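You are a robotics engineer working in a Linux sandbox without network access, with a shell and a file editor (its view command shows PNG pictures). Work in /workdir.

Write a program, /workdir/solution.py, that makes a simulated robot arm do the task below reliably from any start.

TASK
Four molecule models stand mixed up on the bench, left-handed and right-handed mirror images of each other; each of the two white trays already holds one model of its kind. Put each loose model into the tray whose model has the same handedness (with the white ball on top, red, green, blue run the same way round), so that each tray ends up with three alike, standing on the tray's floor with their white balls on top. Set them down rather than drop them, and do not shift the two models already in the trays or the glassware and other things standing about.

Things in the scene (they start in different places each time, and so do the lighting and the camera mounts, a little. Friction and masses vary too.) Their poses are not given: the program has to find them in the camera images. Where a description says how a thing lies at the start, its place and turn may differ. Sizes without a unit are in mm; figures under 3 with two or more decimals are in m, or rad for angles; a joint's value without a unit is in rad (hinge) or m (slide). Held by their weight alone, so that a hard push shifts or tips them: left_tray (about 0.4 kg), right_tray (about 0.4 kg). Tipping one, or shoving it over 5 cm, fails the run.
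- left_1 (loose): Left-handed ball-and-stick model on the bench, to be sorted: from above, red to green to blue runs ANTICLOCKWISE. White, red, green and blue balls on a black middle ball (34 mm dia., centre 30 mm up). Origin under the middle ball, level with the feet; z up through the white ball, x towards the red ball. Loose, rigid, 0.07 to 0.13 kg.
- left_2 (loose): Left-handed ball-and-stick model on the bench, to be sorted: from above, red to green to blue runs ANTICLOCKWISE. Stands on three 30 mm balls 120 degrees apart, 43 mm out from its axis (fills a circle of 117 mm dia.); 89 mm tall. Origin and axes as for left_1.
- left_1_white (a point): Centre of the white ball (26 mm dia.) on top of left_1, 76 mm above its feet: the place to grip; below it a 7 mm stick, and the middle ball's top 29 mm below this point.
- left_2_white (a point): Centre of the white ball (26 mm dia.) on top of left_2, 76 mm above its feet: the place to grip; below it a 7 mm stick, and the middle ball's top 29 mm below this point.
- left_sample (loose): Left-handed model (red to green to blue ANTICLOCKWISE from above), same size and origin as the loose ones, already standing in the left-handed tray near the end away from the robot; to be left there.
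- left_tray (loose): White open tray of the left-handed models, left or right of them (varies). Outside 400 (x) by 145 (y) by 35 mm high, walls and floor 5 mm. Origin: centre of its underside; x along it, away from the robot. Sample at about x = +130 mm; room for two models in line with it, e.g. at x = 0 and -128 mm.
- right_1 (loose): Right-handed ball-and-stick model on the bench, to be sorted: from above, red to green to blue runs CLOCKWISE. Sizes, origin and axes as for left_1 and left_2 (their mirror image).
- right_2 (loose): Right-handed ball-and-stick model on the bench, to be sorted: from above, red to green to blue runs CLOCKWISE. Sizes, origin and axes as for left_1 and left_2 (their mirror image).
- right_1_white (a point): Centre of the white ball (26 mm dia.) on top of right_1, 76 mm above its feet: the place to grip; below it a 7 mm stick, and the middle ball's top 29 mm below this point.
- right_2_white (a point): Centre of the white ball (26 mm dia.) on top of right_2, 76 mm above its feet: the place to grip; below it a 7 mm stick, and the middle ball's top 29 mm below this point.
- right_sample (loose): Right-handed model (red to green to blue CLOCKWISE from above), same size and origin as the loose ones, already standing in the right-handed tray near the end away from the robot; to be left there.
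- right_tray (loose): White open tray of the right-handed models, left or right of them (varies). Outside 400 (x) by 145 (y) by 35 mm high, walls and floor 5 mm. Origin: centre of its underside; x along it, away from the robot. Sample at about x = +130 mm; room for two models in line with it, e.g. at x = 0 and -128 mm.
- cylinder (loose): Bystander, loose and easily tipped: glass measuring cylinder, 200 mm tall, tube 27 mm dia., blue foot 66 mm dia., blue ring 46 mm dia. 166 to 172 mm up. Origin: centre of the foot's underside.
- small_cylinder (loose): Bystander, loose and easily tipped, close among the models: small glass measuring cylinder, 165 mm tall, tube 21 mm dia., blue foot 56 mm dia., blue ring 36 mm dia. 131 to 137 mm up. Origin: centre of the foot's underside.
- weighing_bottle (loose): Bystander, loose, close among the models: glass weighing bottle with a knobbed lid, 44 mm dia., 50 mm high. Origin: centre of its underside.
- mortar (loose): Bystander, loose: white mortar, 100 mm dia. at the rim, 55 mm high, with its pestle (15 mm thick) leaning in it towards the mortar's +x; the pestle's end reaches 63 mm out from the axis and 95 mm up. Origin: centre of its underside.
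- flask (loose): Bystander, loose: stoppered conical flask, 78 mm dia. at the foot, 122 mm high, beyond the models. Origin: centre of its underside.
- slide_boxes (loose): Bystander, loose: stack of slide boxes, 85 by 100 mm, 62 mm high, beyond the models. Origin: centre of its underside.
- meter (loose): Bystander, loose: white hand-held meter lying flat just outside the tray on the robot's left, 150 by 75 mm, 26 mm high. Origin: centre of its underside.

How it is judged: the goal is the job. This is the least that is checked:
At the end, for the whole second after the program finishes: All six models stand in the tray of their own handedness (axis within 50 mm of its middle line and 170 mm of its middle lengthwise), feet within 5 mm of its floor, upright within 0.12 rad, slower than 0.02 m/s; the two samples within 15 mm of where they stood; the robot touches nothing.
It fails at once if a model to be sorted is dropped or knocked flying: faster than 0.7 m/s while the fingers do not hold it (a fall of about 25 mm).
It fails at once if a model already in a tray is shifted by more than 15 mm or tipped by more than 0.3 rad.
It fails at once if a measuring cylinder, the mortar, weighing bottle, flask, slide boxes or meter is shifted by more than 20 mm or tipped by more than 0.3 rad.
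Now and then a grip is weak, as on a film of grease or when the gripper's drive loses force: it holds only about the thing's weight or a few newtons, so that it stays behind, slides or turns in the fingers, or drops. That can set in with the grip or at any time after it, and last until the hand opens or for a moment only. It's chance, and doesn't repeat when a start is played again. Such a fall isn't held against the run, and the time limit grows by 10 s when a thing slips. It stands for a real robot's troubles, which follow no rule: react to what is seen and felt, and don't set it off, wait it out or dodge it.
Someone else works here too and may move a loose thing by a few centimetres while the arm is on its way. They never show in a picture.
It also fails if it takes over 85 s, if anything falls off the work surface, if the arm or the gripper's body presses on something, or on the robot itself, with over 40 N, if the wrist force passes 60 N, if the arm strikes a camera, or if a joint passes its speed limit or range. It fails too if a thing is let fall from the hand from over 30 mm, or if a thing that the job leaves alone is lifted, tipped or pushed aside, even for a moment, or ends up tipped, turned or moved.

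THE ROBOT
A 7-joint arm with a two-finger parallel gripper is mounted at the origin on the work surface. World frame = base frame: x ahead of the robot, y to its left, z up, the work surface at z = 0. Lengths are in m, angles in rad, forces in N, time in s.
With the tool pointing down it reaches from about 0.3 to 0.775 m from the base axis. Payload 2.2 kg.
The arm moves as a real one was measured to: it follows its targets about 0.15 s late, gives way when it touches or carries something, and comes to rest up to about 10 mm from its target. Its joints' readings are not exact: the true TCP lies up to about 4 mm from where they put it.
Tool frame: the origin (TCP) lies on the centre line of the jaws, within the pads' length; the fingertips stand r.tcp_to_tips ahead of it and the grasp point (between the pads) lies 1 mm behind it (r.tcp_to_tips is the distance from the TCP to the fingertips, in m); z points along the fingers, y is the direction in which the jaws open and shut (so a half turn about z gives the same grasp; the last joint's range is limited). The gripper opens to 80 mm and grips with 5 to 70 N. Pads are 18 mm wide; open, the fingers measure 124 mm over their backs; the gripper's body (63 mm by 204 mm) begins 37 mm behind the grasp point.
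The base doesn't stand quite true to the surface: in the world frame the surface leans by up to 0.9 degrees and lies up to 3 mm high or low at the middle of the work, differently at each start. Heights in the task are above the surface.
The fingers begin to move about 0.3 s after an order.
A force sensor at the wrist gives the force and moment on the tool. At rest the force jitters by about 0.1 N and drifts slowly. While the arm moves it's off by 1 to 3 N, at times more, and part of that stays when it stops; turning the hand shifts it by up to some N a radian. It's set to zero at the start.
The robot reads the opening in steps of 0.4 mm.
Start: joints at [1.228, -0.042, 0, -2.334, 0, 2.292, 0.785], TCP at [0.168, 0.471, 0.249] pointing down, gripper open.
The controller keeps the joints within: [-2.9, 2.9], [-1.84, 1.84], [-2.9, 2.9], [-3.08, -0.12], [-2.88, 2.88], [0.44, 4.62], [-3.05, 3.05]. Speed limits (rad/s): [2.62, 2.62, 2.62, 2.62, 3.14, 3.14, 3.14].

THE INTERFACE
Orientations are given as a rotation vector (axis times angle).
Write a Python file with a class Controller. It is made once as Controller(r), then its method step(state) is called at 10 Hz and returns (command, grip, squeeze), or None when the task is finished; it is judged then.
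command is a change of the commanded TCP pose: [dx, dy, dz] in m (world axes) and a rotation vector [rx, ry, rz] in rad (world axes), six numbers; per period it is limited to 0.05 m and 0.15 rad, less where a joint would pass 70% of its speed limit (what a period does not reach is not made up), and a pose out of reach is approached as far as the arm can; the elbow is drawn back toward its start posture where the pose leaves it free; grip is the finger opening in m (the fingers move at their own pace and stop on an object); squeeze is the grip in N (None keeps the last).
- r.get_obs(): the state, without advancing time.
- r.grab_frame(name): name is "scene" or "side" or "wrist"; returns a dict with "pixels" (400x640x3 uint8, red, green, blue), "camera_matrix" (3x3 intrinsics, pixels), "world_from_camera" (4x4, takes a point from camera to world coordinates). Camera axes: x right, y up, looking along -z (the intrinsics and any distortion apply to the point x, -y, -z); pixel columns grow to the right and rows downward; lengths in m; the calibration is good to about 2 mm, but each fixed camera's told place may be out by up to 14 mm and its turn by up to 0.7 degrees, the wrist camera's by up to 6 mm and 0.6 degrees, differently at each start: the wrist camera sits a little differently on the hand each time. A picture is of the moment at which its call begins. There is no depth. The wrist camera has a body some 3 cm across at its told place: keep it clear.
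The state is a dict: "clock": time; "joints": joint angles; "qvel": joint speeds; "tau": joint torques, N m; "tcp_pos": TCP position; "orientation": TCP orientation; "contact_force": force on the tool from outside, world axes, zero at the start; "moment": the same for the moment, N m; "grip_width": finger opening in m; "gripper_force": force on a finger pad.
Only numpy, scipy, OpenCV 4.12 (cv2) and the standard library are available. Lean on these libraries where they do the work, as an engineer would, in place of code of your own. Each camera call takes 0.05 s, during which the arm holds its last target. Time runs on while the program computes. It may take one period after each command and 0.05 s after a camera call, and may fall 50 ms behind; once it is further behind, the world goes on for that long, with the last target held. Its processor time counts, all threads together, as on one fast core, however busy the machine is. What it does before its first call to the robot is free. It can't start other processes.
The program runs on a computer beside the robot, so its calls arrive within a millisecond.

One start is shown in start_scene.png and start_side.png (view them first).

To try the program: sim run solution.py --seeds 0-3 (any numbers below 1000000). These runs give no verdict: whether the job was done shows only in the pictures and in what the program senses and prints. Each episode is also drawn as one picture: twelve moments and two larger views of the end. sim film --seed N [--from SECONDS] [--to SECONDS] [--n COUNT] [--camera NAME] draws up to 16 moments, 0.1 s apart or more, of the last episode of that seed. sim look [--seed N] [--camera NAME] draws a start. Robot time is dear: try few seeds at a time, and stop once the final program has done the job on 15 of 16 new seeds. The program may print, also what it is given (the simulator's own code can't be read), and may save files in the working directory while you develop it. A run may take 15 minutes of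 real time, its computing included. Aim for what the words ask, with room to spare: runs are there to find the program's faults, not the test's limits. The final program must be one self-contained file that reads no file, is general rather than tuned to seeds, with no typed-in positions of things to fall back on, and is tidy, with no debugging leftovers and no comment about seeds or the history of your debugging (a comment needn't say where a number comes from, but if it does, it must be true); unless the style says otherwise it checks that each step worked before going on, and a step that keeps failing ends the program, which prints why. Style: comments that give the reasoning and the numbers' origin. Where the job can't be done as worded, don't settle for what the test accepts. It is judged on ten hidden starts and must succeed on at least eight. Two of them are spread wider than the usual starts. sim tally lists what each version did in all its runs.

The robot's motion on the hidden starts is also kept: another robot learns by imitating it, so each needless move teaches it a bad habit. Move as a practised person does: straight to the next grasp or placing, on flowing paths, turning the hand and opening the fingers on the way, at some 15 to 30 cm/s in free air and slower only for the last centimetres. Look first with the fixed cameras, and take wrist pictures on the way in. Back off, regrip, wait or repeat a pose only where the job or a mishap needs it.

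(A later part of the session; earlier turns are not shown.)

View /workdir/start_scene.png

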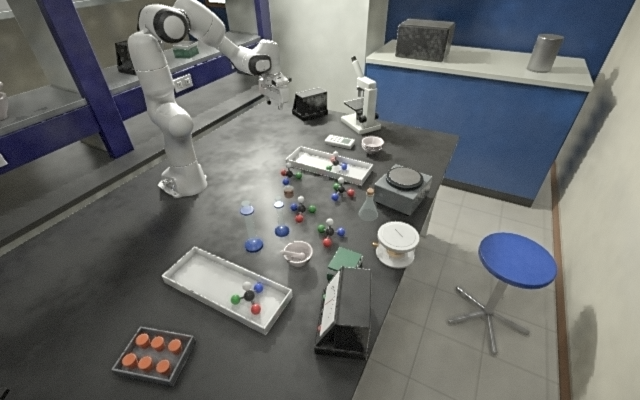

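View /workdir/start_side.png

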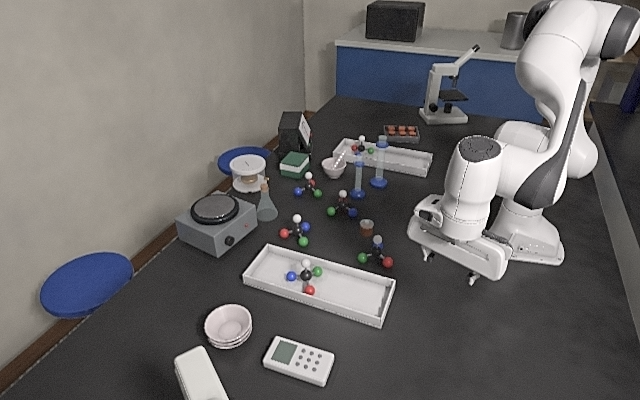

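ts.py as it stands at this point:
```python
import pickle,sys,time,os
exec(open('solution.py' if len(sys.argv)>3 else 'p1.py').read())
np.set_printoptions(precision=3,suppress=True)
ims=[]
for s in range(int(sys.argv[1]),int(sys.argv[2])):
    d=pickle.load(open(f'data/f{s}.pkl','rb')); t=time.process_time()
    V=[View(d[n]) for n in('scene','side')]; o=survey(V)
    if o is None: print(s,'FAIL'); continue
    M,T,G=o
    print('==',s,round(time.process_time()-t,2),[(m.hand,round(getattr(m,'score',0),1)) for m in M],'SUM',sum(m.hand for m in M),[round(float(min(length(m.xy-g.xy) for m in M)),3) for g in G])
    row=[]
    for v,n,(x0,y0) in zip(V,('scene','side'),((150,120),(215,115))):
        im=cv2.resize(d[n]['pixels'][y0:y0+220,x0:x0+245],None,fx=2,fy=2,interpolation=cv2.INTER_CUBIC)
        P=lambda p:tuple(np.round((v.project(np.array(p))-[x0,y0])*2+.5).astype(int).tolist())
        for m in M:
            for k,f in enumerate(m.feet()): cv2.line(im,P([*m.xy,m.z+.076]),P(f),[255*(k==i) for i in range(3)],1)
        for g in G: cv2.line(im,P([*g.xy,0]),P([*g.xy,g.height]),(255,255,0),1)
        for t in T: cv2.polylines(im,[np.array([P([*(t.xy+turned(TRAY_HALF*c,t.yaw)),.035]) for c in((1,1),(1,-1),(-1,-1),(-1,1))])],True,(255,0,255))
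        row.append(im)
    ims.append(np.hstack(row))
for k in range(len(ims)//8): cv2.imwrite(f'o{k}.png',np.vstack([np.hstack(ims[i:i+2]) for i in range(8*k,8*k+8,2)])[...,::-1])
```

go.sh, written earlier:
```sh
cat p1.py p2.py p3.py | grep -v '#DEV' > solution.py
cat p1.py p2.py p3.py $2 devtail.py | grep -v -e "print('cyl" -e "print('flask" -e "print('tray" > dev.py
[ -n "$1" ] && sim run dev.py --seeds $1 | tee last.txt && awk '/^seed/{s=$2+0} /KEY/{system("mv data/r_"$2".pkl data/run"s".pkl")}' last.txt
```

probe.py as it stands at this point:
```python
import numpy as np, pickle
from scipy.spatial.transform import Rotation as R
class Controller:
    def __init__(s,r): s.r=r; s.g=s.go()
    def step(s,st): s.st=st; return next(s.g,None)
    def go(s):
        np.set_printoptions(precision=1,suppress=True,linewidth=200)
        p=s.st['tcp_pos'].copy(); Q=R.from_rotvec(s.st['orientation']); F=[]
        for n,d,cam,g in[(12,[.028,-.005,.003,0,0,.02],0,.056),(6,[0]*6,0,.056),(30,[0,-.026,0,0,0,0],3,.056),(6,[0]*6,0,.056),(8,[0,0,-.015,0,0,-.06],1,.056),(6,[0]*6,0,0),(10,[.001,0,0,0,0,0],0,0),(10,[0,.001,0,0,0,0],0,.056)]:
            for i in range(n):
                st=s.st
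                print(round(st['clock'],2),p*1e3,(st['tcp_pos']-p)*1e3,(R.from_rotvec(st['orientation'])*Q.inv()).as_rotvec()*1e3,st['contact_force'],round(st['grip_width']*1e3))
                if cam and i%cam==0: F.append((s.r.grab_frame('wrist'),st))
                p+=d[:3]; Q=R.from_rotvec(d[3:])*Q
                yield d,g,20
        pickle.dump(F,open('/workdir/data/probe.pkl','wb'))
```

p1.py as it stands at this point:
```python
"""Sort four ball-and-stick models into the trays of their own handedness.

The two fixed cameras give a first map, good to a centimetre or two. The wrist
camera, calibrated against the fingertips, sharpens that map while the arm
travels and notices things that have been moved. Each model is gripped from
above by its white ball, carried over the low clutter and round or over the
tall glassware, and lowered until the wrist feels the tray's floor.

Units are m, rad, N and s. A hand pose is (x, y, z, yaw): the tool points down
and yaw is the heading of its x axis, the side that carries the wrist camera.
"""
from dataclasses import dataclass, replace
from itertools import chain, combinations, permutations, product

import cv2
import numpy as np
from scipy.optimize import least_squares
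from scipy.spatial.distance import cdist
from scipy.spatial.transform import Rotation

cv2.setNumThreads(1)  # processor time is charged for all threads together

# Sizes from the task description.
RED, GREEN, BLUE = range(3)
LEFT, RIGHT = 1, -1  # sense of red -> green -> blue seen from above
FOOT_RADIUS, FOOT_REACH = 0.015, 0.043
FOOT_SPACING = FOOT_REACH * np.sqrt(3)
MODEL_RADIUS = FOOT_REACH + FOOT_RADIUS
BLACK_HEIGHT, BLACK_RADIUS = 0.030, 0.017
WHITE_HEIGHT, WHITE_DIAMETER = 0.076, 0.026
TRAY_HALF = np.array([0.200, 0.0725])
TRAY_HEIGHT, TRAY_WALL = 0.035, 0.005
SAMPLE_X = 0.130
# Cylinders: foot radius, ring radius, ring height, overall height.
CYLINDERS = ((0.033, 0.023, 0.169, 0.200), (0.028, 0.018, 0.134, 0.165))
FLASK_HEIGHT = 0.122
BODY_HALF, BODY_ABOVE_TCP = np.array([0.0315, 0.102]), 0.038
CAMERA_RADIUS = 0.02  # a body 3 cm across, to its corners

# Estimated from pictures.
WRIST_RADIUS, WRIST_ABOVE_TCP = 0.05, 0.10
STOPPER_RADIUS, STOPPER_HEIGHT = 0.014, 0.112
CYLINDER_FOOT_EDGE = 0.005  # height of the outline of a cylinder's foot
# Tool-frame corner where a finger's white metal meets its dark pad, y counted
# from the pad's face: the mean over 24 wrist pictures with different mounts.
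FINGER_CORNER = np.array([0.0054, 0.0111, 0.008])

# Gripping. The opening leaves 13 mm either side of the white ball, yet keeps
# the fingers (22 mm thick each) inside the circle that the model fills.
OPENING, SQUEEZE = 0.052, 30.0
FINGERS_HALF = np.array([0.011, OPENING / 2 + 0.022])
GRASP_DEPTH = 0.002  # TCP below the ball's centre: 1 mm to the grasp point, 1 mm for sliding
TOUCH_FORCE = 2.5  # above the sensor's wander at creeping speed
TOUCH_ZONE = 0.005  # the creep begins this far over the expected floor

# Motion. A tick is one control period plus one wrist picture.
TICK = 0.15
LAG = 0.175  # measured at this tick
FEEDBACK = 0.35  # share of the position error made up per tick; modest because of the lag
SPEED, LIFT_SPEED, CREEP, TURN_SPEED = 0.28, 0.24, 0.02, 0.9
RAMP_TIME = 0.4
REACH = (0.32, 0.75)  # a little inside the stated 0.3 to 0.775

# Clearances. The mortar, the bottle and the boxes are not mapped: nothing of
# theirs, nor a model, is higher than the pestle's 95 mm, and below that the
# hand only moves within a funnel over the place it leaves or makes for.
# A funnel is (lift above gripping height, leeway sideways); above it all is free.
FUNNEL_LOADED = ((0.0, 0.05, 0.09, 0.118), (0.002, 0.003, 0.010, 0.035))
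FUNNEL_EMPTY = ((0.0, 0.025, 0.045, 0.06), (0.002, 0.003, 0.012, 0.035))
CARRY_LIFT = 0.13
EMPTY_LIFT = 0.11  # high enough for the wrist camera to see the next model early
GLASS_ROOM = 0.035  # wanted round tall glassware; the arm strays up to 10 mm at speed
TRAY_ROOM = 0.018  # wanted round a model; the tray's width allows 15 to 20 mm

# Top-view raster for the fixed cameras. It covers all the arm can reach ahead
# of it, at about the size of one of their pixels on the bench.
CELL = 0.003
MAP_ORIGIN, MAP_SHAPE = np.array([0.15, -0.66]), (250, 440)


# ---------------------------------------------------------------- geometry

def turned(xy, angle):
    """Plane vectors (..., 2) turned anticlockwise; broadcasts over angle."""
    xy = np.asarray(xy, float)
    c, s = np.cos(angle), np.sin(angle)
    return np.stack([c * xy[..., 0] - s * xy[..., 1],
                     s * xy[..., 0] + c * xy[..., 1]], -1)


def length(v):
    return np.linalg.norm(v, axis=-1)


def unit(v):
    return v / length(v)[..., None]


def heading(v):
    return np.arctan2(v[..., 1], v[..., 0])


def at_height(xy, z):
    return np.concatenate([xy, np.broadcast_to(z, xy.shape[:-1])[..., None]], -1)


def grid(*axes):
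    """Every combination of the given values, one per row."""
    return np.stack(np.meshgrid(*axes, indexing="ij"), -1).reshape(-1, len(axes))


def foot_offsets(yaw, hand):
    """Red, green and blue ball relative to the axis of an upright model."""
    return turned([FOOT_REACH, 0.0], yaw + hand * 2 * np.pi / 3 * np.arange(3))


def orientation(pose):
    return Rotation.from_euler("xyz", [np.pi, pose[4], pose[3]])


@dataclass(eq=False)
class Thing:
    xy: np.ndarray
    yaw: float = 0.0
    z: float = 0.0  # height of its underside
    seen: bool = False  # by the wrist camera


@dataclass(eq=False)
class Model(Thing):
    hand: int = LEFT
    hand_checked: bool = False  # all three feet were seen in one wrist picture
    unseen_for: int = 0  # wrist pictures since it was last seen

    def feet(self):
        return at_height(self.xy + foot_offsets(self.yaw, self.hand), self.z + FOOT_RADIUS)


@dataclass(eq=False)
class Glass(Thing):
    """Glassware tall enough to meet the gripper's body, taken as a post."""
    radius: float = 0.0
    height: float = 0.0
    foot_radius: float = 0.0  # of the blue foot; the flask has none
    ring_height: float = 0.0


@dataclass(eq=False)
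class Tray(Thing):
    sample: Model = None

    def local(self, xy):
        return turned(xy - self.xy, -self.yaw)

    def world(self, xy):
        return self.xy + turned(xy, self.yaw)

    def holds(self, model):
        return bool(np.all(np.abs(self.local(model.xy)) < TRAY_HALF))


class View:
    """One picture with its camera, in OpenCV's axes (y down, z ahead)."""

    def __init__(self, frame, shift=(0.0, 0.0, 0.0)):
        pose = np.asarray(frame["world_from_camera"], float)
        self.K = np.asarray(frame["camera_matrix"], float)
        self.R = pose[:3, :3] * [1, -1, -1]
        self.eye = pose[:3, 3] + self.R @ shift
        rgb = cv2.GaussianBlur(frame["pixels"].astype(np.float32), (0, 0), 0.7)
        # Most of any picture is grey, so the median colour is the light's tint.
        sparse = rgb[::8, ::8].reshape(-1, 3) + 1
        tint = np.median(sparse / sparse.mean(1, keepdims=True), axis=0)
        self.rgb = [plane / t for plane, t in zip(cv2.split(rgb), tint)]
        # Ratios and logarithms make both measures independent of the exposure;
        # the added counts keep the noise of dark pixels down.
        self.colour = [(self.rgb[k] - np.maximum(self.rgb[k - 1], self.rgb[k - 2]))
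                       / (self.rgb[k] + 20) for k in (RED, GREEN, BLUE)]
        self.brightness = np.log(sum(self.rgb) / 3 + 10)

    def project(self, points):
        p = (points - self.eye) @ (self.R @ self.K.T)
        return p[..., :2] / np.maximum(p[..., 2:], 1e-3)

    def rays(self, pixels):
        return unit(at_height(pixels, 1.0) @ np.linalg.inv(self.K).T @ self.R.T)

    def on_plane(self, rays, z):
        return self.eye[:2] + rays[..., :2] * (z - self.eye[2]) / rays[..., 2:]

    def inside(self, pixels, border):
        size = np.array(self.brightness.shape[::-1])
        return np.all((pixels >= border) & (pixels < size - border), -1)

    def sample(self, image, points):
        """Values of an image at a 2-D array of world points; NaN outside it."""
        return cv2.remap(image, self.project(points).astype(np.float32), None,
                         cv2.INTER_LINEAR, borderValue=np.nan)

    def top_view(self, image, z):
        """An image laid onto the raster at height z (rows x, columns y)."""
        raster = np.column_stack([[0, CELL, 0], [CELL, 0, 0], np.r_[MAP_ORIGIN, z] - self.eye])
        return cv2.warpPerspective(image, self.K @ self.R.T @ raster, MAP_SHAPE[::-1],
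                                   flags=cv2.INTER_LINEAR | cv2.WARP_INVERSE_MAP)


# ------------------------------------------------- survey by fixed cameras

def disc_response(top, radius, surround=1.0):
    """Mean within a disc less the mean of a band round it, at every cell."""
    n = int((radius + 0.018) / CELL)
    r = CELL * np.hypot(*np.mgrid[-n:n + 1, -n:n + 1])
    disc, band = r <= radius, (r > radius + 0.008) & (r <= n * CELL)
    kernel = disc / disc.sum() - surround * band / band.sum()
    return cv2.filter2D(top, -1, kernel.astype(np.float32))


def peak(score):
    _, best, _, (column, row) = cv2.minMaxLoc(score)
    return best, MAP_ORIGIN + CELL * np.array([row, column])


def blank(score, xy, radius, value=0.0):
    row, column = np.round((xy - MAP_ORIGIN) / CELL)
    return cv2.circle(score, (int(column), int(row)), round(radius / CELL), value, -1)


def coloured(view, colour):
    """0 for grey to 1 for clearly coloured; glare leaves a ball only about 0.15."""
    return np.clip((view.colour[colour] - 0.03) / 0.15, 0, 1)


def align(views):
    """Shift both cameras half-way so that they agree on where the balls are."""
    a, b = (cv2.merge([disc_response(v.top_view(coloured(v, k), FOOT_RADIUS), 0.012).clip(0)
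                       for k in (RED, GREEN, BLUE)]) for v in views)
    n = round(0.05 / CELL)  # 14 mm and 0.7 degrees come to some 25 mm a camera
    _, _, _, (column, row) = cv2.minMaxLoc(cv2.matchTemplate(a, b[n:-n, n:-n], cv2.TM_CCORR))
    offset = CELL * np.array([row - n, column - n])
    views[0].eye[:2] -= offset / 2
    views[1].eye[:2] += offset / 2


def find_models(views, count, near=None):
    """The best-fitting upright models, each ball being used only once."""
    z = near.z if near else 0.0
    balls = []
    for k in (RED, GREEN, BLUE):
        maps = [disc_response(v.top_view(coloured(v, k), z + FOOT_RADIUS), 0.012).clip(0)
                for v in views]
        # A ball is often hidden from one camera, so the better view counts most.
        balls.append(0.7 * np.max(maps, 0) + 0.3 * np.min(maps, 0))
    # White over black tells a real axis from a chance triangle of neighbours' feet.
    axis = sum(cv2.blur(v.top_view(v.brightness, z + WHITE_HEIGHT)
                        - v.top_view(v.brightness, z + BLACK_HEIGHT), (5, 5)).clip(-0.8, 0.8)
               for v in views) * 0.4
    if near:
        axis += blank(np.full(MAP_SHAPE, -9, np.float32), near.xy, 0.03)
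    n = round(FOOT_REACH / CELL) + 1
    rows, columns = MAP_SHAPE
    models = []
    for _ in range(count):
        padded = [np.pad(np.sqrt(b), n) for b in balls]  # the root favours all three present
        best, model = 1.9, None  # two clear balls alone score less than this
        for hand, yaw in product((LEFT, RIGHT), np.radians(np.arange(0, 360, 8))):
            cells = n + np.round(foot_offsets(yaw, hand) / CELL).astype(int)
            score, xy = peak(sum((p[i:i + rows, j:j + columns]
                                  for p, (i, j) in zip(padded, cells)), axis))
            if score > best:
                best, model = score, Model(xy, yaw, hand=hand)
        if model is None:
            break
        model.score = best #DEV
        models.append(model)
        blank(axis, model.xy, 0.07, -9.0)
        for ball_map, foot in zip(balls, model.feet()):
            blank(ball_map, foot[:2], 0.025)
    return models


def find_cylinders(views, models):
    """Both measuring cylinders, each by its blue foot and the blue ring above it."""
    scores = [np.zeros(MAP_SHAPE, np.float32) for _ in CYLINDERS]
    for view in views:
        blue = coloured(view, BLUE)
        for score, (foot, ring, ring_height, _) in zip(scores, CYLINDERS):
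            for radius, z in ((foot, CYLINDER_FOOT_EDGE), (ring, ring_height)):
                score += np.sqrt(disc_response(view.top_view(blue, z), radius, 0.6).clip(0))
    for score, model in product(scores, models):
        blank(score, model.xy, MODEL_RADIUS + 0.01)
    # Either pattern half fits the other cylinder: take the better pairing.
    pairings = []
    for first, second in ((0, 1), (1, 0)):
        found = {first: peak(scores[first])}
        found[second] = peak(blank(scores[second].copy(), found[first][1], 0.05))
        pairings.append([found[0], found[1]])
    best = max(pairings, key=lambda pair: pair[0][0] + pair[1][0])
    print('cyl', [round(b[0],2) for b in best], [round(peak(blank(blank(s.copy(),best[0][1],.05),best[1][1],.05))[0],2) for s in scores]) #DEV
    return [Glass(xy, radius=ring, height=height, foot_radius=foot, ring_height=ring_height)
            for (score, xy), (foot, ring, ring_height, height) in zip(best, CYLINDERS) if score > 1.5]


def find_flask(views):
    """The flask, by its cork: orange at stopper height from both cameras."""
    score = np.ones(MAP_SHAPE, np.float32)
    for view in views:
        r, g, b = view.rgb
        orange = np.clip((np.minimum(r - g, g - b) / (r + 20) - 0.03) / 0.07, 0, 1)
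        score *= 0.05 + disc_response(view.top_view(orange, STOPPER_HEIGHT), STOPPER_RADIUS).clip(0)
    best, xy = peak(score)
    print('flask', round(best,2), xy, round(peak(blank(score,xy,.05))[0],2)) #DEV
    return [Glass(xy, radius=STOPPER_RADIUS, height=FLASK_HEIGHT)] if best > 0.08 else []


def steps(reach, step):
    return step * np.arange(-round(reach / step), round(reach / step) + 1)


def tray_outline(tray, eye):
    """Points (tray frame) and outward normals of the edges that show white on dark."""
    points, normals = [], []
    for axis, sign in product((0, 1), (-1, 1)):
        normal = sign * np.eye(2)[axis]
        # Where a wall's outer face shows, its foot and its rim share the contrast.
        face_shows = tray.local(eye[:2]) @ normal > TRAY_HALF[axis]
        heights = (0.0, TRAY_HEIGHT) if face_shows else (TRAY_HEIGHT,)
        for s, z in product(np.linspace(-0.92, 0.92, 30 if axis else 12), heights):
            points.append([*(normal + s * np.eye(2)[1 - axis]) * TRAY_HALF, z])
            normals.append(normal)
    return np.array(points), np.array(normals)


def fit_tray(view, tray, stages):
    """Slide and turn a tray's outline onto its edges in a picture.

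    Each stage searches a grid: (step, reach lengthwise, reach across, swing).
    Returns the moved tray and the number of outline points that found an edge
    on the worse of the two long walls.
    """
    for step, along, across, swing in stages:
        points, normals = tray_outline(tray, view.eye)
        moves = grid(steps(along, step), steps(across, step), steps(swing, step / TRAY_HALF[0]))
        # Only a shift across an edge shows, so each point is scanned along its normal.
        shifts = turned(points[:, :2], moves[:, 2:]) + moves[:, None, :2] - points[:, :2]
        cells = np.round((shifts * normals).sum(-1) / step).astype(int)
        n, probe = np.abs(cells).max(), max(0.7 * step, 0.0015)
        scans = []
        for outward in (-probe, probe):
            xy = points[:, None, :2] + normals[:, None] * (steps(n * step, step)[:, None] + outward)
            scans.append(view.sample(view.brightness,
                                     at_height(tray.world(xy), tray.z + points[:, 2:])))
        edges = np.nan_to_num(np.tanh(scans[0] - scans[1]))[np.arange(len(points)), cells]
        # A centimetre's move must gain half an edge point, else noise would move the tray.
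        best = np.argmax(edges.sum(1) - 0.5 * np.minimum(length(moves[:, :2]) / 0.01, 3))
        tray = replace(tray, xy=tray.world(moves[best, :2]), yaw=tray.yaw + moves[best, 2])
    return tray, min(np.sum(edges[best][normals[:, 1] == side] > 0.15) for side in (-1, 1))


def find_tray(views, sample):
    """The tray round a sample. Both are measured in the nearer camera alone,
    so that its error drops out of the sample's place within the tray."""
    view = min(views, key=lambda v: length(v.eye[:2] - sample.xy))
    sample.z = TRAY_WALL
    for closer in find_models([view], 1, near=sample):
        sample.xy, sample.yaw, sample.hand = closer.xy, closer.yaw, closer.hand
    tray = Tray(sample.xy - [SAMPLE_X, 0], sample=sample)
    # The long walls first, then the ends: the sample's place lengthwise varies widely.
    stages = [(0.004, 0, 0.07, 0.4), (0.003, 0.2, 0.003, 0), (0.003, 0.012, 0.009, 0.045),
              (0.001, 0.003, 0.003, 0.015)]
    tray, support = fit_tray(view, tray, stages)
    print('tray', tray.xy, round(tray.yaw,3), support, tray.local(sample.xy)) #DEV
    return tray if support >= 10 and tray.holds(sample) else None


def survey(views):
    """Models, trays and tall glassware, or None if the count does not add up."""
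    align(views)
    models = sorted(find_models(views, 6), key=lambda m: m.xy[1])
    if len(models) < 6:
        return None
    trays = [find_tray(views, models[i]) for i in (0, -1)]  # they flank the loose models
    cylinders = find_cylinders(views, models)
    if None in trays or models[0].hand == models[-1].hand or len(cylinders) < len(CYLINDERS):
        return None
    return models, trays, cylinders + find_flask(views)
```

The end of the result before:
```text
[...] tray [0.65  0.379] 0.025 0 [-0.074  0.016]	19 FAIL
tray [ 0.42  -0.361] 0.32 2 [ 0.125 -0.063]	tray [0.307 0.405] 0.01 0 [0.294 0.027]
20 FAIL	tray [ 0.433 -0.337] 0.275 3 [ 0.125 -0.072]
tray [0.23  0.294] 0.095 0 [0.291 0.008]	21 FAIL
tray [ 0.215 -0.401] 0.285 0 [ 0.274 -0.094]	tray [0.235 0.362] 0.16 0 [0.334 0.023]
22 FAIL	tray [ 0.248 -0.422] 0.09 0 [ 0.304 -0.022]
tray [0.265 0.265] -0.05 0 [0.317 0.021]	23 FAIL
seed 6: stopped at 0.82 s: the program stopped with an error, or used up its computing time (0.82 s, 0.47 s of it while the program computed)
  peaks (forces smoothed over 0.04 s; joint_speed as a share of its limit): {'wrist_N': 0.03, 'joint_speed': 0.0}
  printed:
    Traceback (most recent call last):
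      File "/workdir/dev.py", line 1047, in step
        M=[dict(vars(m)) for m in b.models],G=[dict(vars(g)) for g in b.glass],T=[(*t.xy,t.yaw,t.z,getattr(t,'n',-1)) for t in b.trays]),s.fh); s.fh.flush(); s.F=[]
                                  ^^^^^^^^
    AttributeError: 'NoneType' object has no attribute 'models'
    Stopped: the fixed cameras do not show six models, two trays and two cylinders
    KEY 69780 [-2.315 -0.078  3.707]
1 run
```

```bash
cd /workdir; sed -i 's/\[np.arange(len(points)), cells\]/[np.arange(len(points)), n + cells]/' p1.py; python3 ts.py 0 24 | grep -e tray -e FAIL | paste - -; bash go.sh; cat > tp.py <<'E'
from dev import *
from dev import _C
d=pickle.load(open('data/f6.pkl','rb')); F=pickle.load(open('data/probe.pkl','rb'))
class Rr:
    def grab_frame(s,n): return d[n]
c=_C(Rr()); c.state=d['st']; c.start_up(); b=c.bench
np.set_printoptions(precision=0,linewidth=300)
for f,st in [(d['wrist'],d['st'])]+F:
    d['wrist']=f; c.state=st; t=time.process_time(); c.look(); t=time.process_time()-t
    print(int(t*1e3),*[f"{m.xy[0]*1e3:.0f},{m.xy[1]*1e3:.0f},{m.z*1e3:.0f}({m.n if m.unseen_for==0 else '-'})" for m in b.models],*[g.xy*1e3 for g in b.glass[:2]],*[(np.r_[t.xy*1e3,t.yaw*1e3,t.z*1e3,getattr(t,'n',-1)]) for t in b.trays],len(c.spare_balls))
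E
python3 tp.py
```

```text
tray [ 0.44  -0.414] 0.01 11 [ 0.139 -0.001]	tray [0.545 0.314] -0.02 30 [ 0.103 -0.003]
tray [ 0.49  -0.385] 0.03 30 [ 0.113 -0.003]	tray [0.527 0.336] 0.045 29 [ 0.103 -0.008]
tray [ 0.502 -0.406] -0.005 30 [0.125 0.005]	tray [0.497 0.352] -0.04 30 [0.1   0.009]
tray [ 0.433 -0.424] 0.04 30 [0.116 0.003]	tray [0.475 0.338] 0.015 30 [0.104 0.006]
tray [ 0.425 -0.384] 0.05 6 [ 0.139 -0.001]	tray [0.431 0.454] 0.06 30 [ 0.124 -0.003]
4 FAIL	tray [ 0.431 -0.409] -0.025 30 [0.133 0.013]
tray [0.557 0.339] 0.04 29 [ 0.109 -0.01 ]	tray [ 0.491 -0.376] 0.0 15 [0.127 0.001]
tray [0.408 0.38 ] 0.05 30 [0.033 0.005]	tray [ 0.485 -0.349] 0.0 27 [ 0.082 -0.002]
tray [0.503 0.357] -0.05 30 [ 0.136 -0.002]	tray [ 0.487 -0.444] -0.025 30 [0.086 0.002]
tray [0.512 0.333] 0.005 30 [0.067 0.006]	tray [ 0.48  -0.367] -0.04 30 [ 0.106 -0.013]
tray [0.529 0.422] -0.015 30 [ 0.083 -0.001]	tray [ 0.521 -0.402] -0.02 29 [ 0.1  -0.01]
tray [0.424 0.378] 0.045 30 [0.12  0.015]	tray [ 0.447 -0.389] -0.05 30 [0.099 0.004]
tray [0.461 0.376] 0.03 30 [0.121 0.004]	tray [ 0.542 -0.328] -0.02 30 [0.133 0.004]
tray [0.467 0.341] 0.035 28 [ 0.127 -0.007]	tray [ 0.485 -0.34 ] 0.0 30 [0.064 0.007]
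tray [0.47  0.324] 0.005 30 [ 0.13  -0.004]	tray [ 0.478 -0.414] 0.07 29 [0.129 0.006]
tray [0.522 0.295] -0.035 30 [0.093 0.009]	tray [ 0.512 -0.341] 0.03 30 [ 0.046 -0.009]
tray [0.433 0.337] 0.045 28 [ 0.047 -0.009]	tray [ 0.499 -0.401] -0.02 30 [0.134 0.002]
tray [0.559 0.335] 0.01 25 [0.107 0.009]	tray [ 0.477 -0.356] 0.01 30 [0.045 0.002]
tray [0.433 0.343] -0.02 30 [0.122 0.005]	tray [ 0.528 -0.28 ] -0.03 30 [0.096 0.016]
tray [0.558 0.327] 0.015 30 [ 0.102 -0.007]	tray [ 0.502 -0.388] -0.04 30 [0.128 0.   ]
tray [0.442 0.394] 0.02 30 [ 0.134 -0.004]	tray [ 0.449 -0.378] -0.055 30 [0.109 0.003]
tray [0.511 0.429] 0.055 30 [0.089 0.001]	tray [ 0.521 -0.375] -0.03 5 [0.052 0.004]
tray [0.421 0.326] 0.07 30 [ 0.098 -0.002]	21 FAIL
tray [ 0.435 -0.414] -0.005 30 [0.069 0.   ]	tray [0.432 0.429] 0.065 29 [0.129 0.001]
tray [ 0.451 -0.428] 0.06 30 [0.101 0.005]	tray [0.453 0.274] -0.035 30 [0.129 0.001]
11 618,-375,5(-) 552,-135,0(-) 609,9,0(-) 669,150,0(-) 528,204,0(-) 441,387,5(-) [ 429. -111.] [552. 102.] [ 491. -376.    0.    0.   -1.] [408. 380.  50.   0.   2.] 0
22 621,-384,5(-) 555,-144,0(-) 612,0,0(-) 673,152,0(2) 530,202,2(3) 442,374,8(3) [ 432. -120.] [555.  93.] [ 494. -385.    0.    0.   -1.] [416. 365.  65.   2.  22.] 0
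23 621,-384,5(-) 555,-144,0(-) 612,0,0(-) 672,152,0(2) 530,203,4(3) 443,375,11(3) [ 432. -120.] [555.  93.] [ 494. -385.    0.    0.   -1.] [415. 365.  65.   4.  29.] 2
22 622,-378,5(-) 556,-138,0(-) 613,6,0(-) 671,154,1(3) 530,205,5(3) 442,375,11(2) [ 433. -114.] [557. 101.] [ 495. -379.    0.    0.   -1.] [415. 365.  65.   4.   0.] 1
21 621,-377,5(-) 555,-137,0(-) 606,13,0(2) 670,155,2(3) 529,205,6(3) 442,375,11(-) [ 432. -113.] [557. 101.] [ 494. -378.    0.    0.   -1.] [415. 365.  65.   5.   0.] 2
27 621,-377,5(-) 555,-137,0(-) 604,15,2(3) 669,156,3(3) 529,205,6(2) 442,375,11(-) [ 432. -113.] [556. 100.] [ 494. -378.    0.    0.   -1.] [415. 365.  65.   5.   0.] 5
19 620,-376,5(-) 549,-128,0(2) 604,16,3(3) 669,156,3(-) 529,205,6(-) 442,375,11(-) [ 431. -112.] [556. 100.] [ 493. -377.    0.    0.   -1.] [415. 365.  65.   5.   0.] 3
11 620,-374,5(-) 549,-126,2(3) 603,16,4(3) 669,156,3(-) 529,205,6(-) 442,375,11(-) [ 430. -109.] [556. 100.] [ 493. -375.    0.    0.   -1.] [415. 365.  65.   5.   0.] 1
10 620,-374,5(-) 548,-125,3(3) 603,16,4(-) 669,156,3(-) 529,205,6(-) 442,375,11(-) [ 430. -109.] [556. 100.] [ 493. -375.    0.    0.   -1.] [415. 365.  65.   5.   0.] 2
17 615,-367,5(2) 548,-125,4(3) 603,16,4(-) 669,156,3(-) 529,205,6(-) 442,375,11(-) [ 428. -110.] [556. 100.] [ 488. -368.    0.    3.    0.] [415. 365.  65.   5.   0.] 3
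11 614,-365,7(3) 548,-125,4(-) 603,16,4(-) 669,156,3(-) 529,205,6(-) 442,375,11(-) [ 428. -110.] [556. 100.] [ 488. -368.    0.    2.    2.] [415. 365.  65.   5.   0.] 0
14 613,-365,8(3) 548,-125,4(-) 603,16,4(-) 669,156,3(-) 529,205,6(-) 442,375,11(-) [ 428. -110.] [556. 100.] [ 483. -368.    0.    3.   30.] [415. 365.  65.   5.   0.] 3
14 612,-364,9(3) 548,-125,4(-) 603,16,4(-) 669,156,3(-) 529,205,6(-) 442,375,11(-) [ 428. -110.] [556. 100.] [ 483. -368.    0.    3.   30.] [415. 365.  65.   5.   0.] 3
13 612,-364,10(3) 548,-125,4(-) 603,16,4(-) 669,156,3(-) 529,205,6(-) 442,375,11(-) [ 428. -110.] [556. 100.] [ 482. -368.    0.    4.   30.] [415. 365.  65.   5.   0.] 3
11 612,-364,11(3) 548,-125,4(-) 603,16,4(-) 669,156,3(-) 529,205,6(-) 442,375,11(-) [ 428. -110.] [556. 100.] [ 482. -368.    0.    4.   30.] [415. 365.  65.   5.   0.] 1
9 612,-364,11(3) 548,-125,4(-) 603,16,4(-) 669,156,3(-) 529,205,6(-) 442,375,11(-) [ 428. -110.] [556. 100.] [ 482. -368.    0.    5.   23.] [415. 365.  65.   5.   0.] 0
9 612,-364,12(3) 548,-125,4(-) 603,16,4(-) 669,156,3(-) 529,205,6(-) 442,375,11(-) [ 428. -110.] [556. 100.] [ 482. -368.    0.    5.   20.] [415. 365.  65.   5.   0.] 0
9 612,-364,12(3) 548,-125,4(-) 603,16,4(-) 669,156,3(-) 529,205,6(-) 442,375,11(-) [ 428. -110.] [556. 100.] [ 482. -368.    0.    5.   18.] [415. 365.  65.   5.   0.] 0
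10 612,-363,12(3) 548,-125,4(-) 603,16,4(-) 669,156,3(-) 529,205,6(-) 442,375,11(-) [ 428. -110.] [556. 100.] [ 481. -368.    5.    6.   17.] [415. 365.  65.   5.   0.] 1
```

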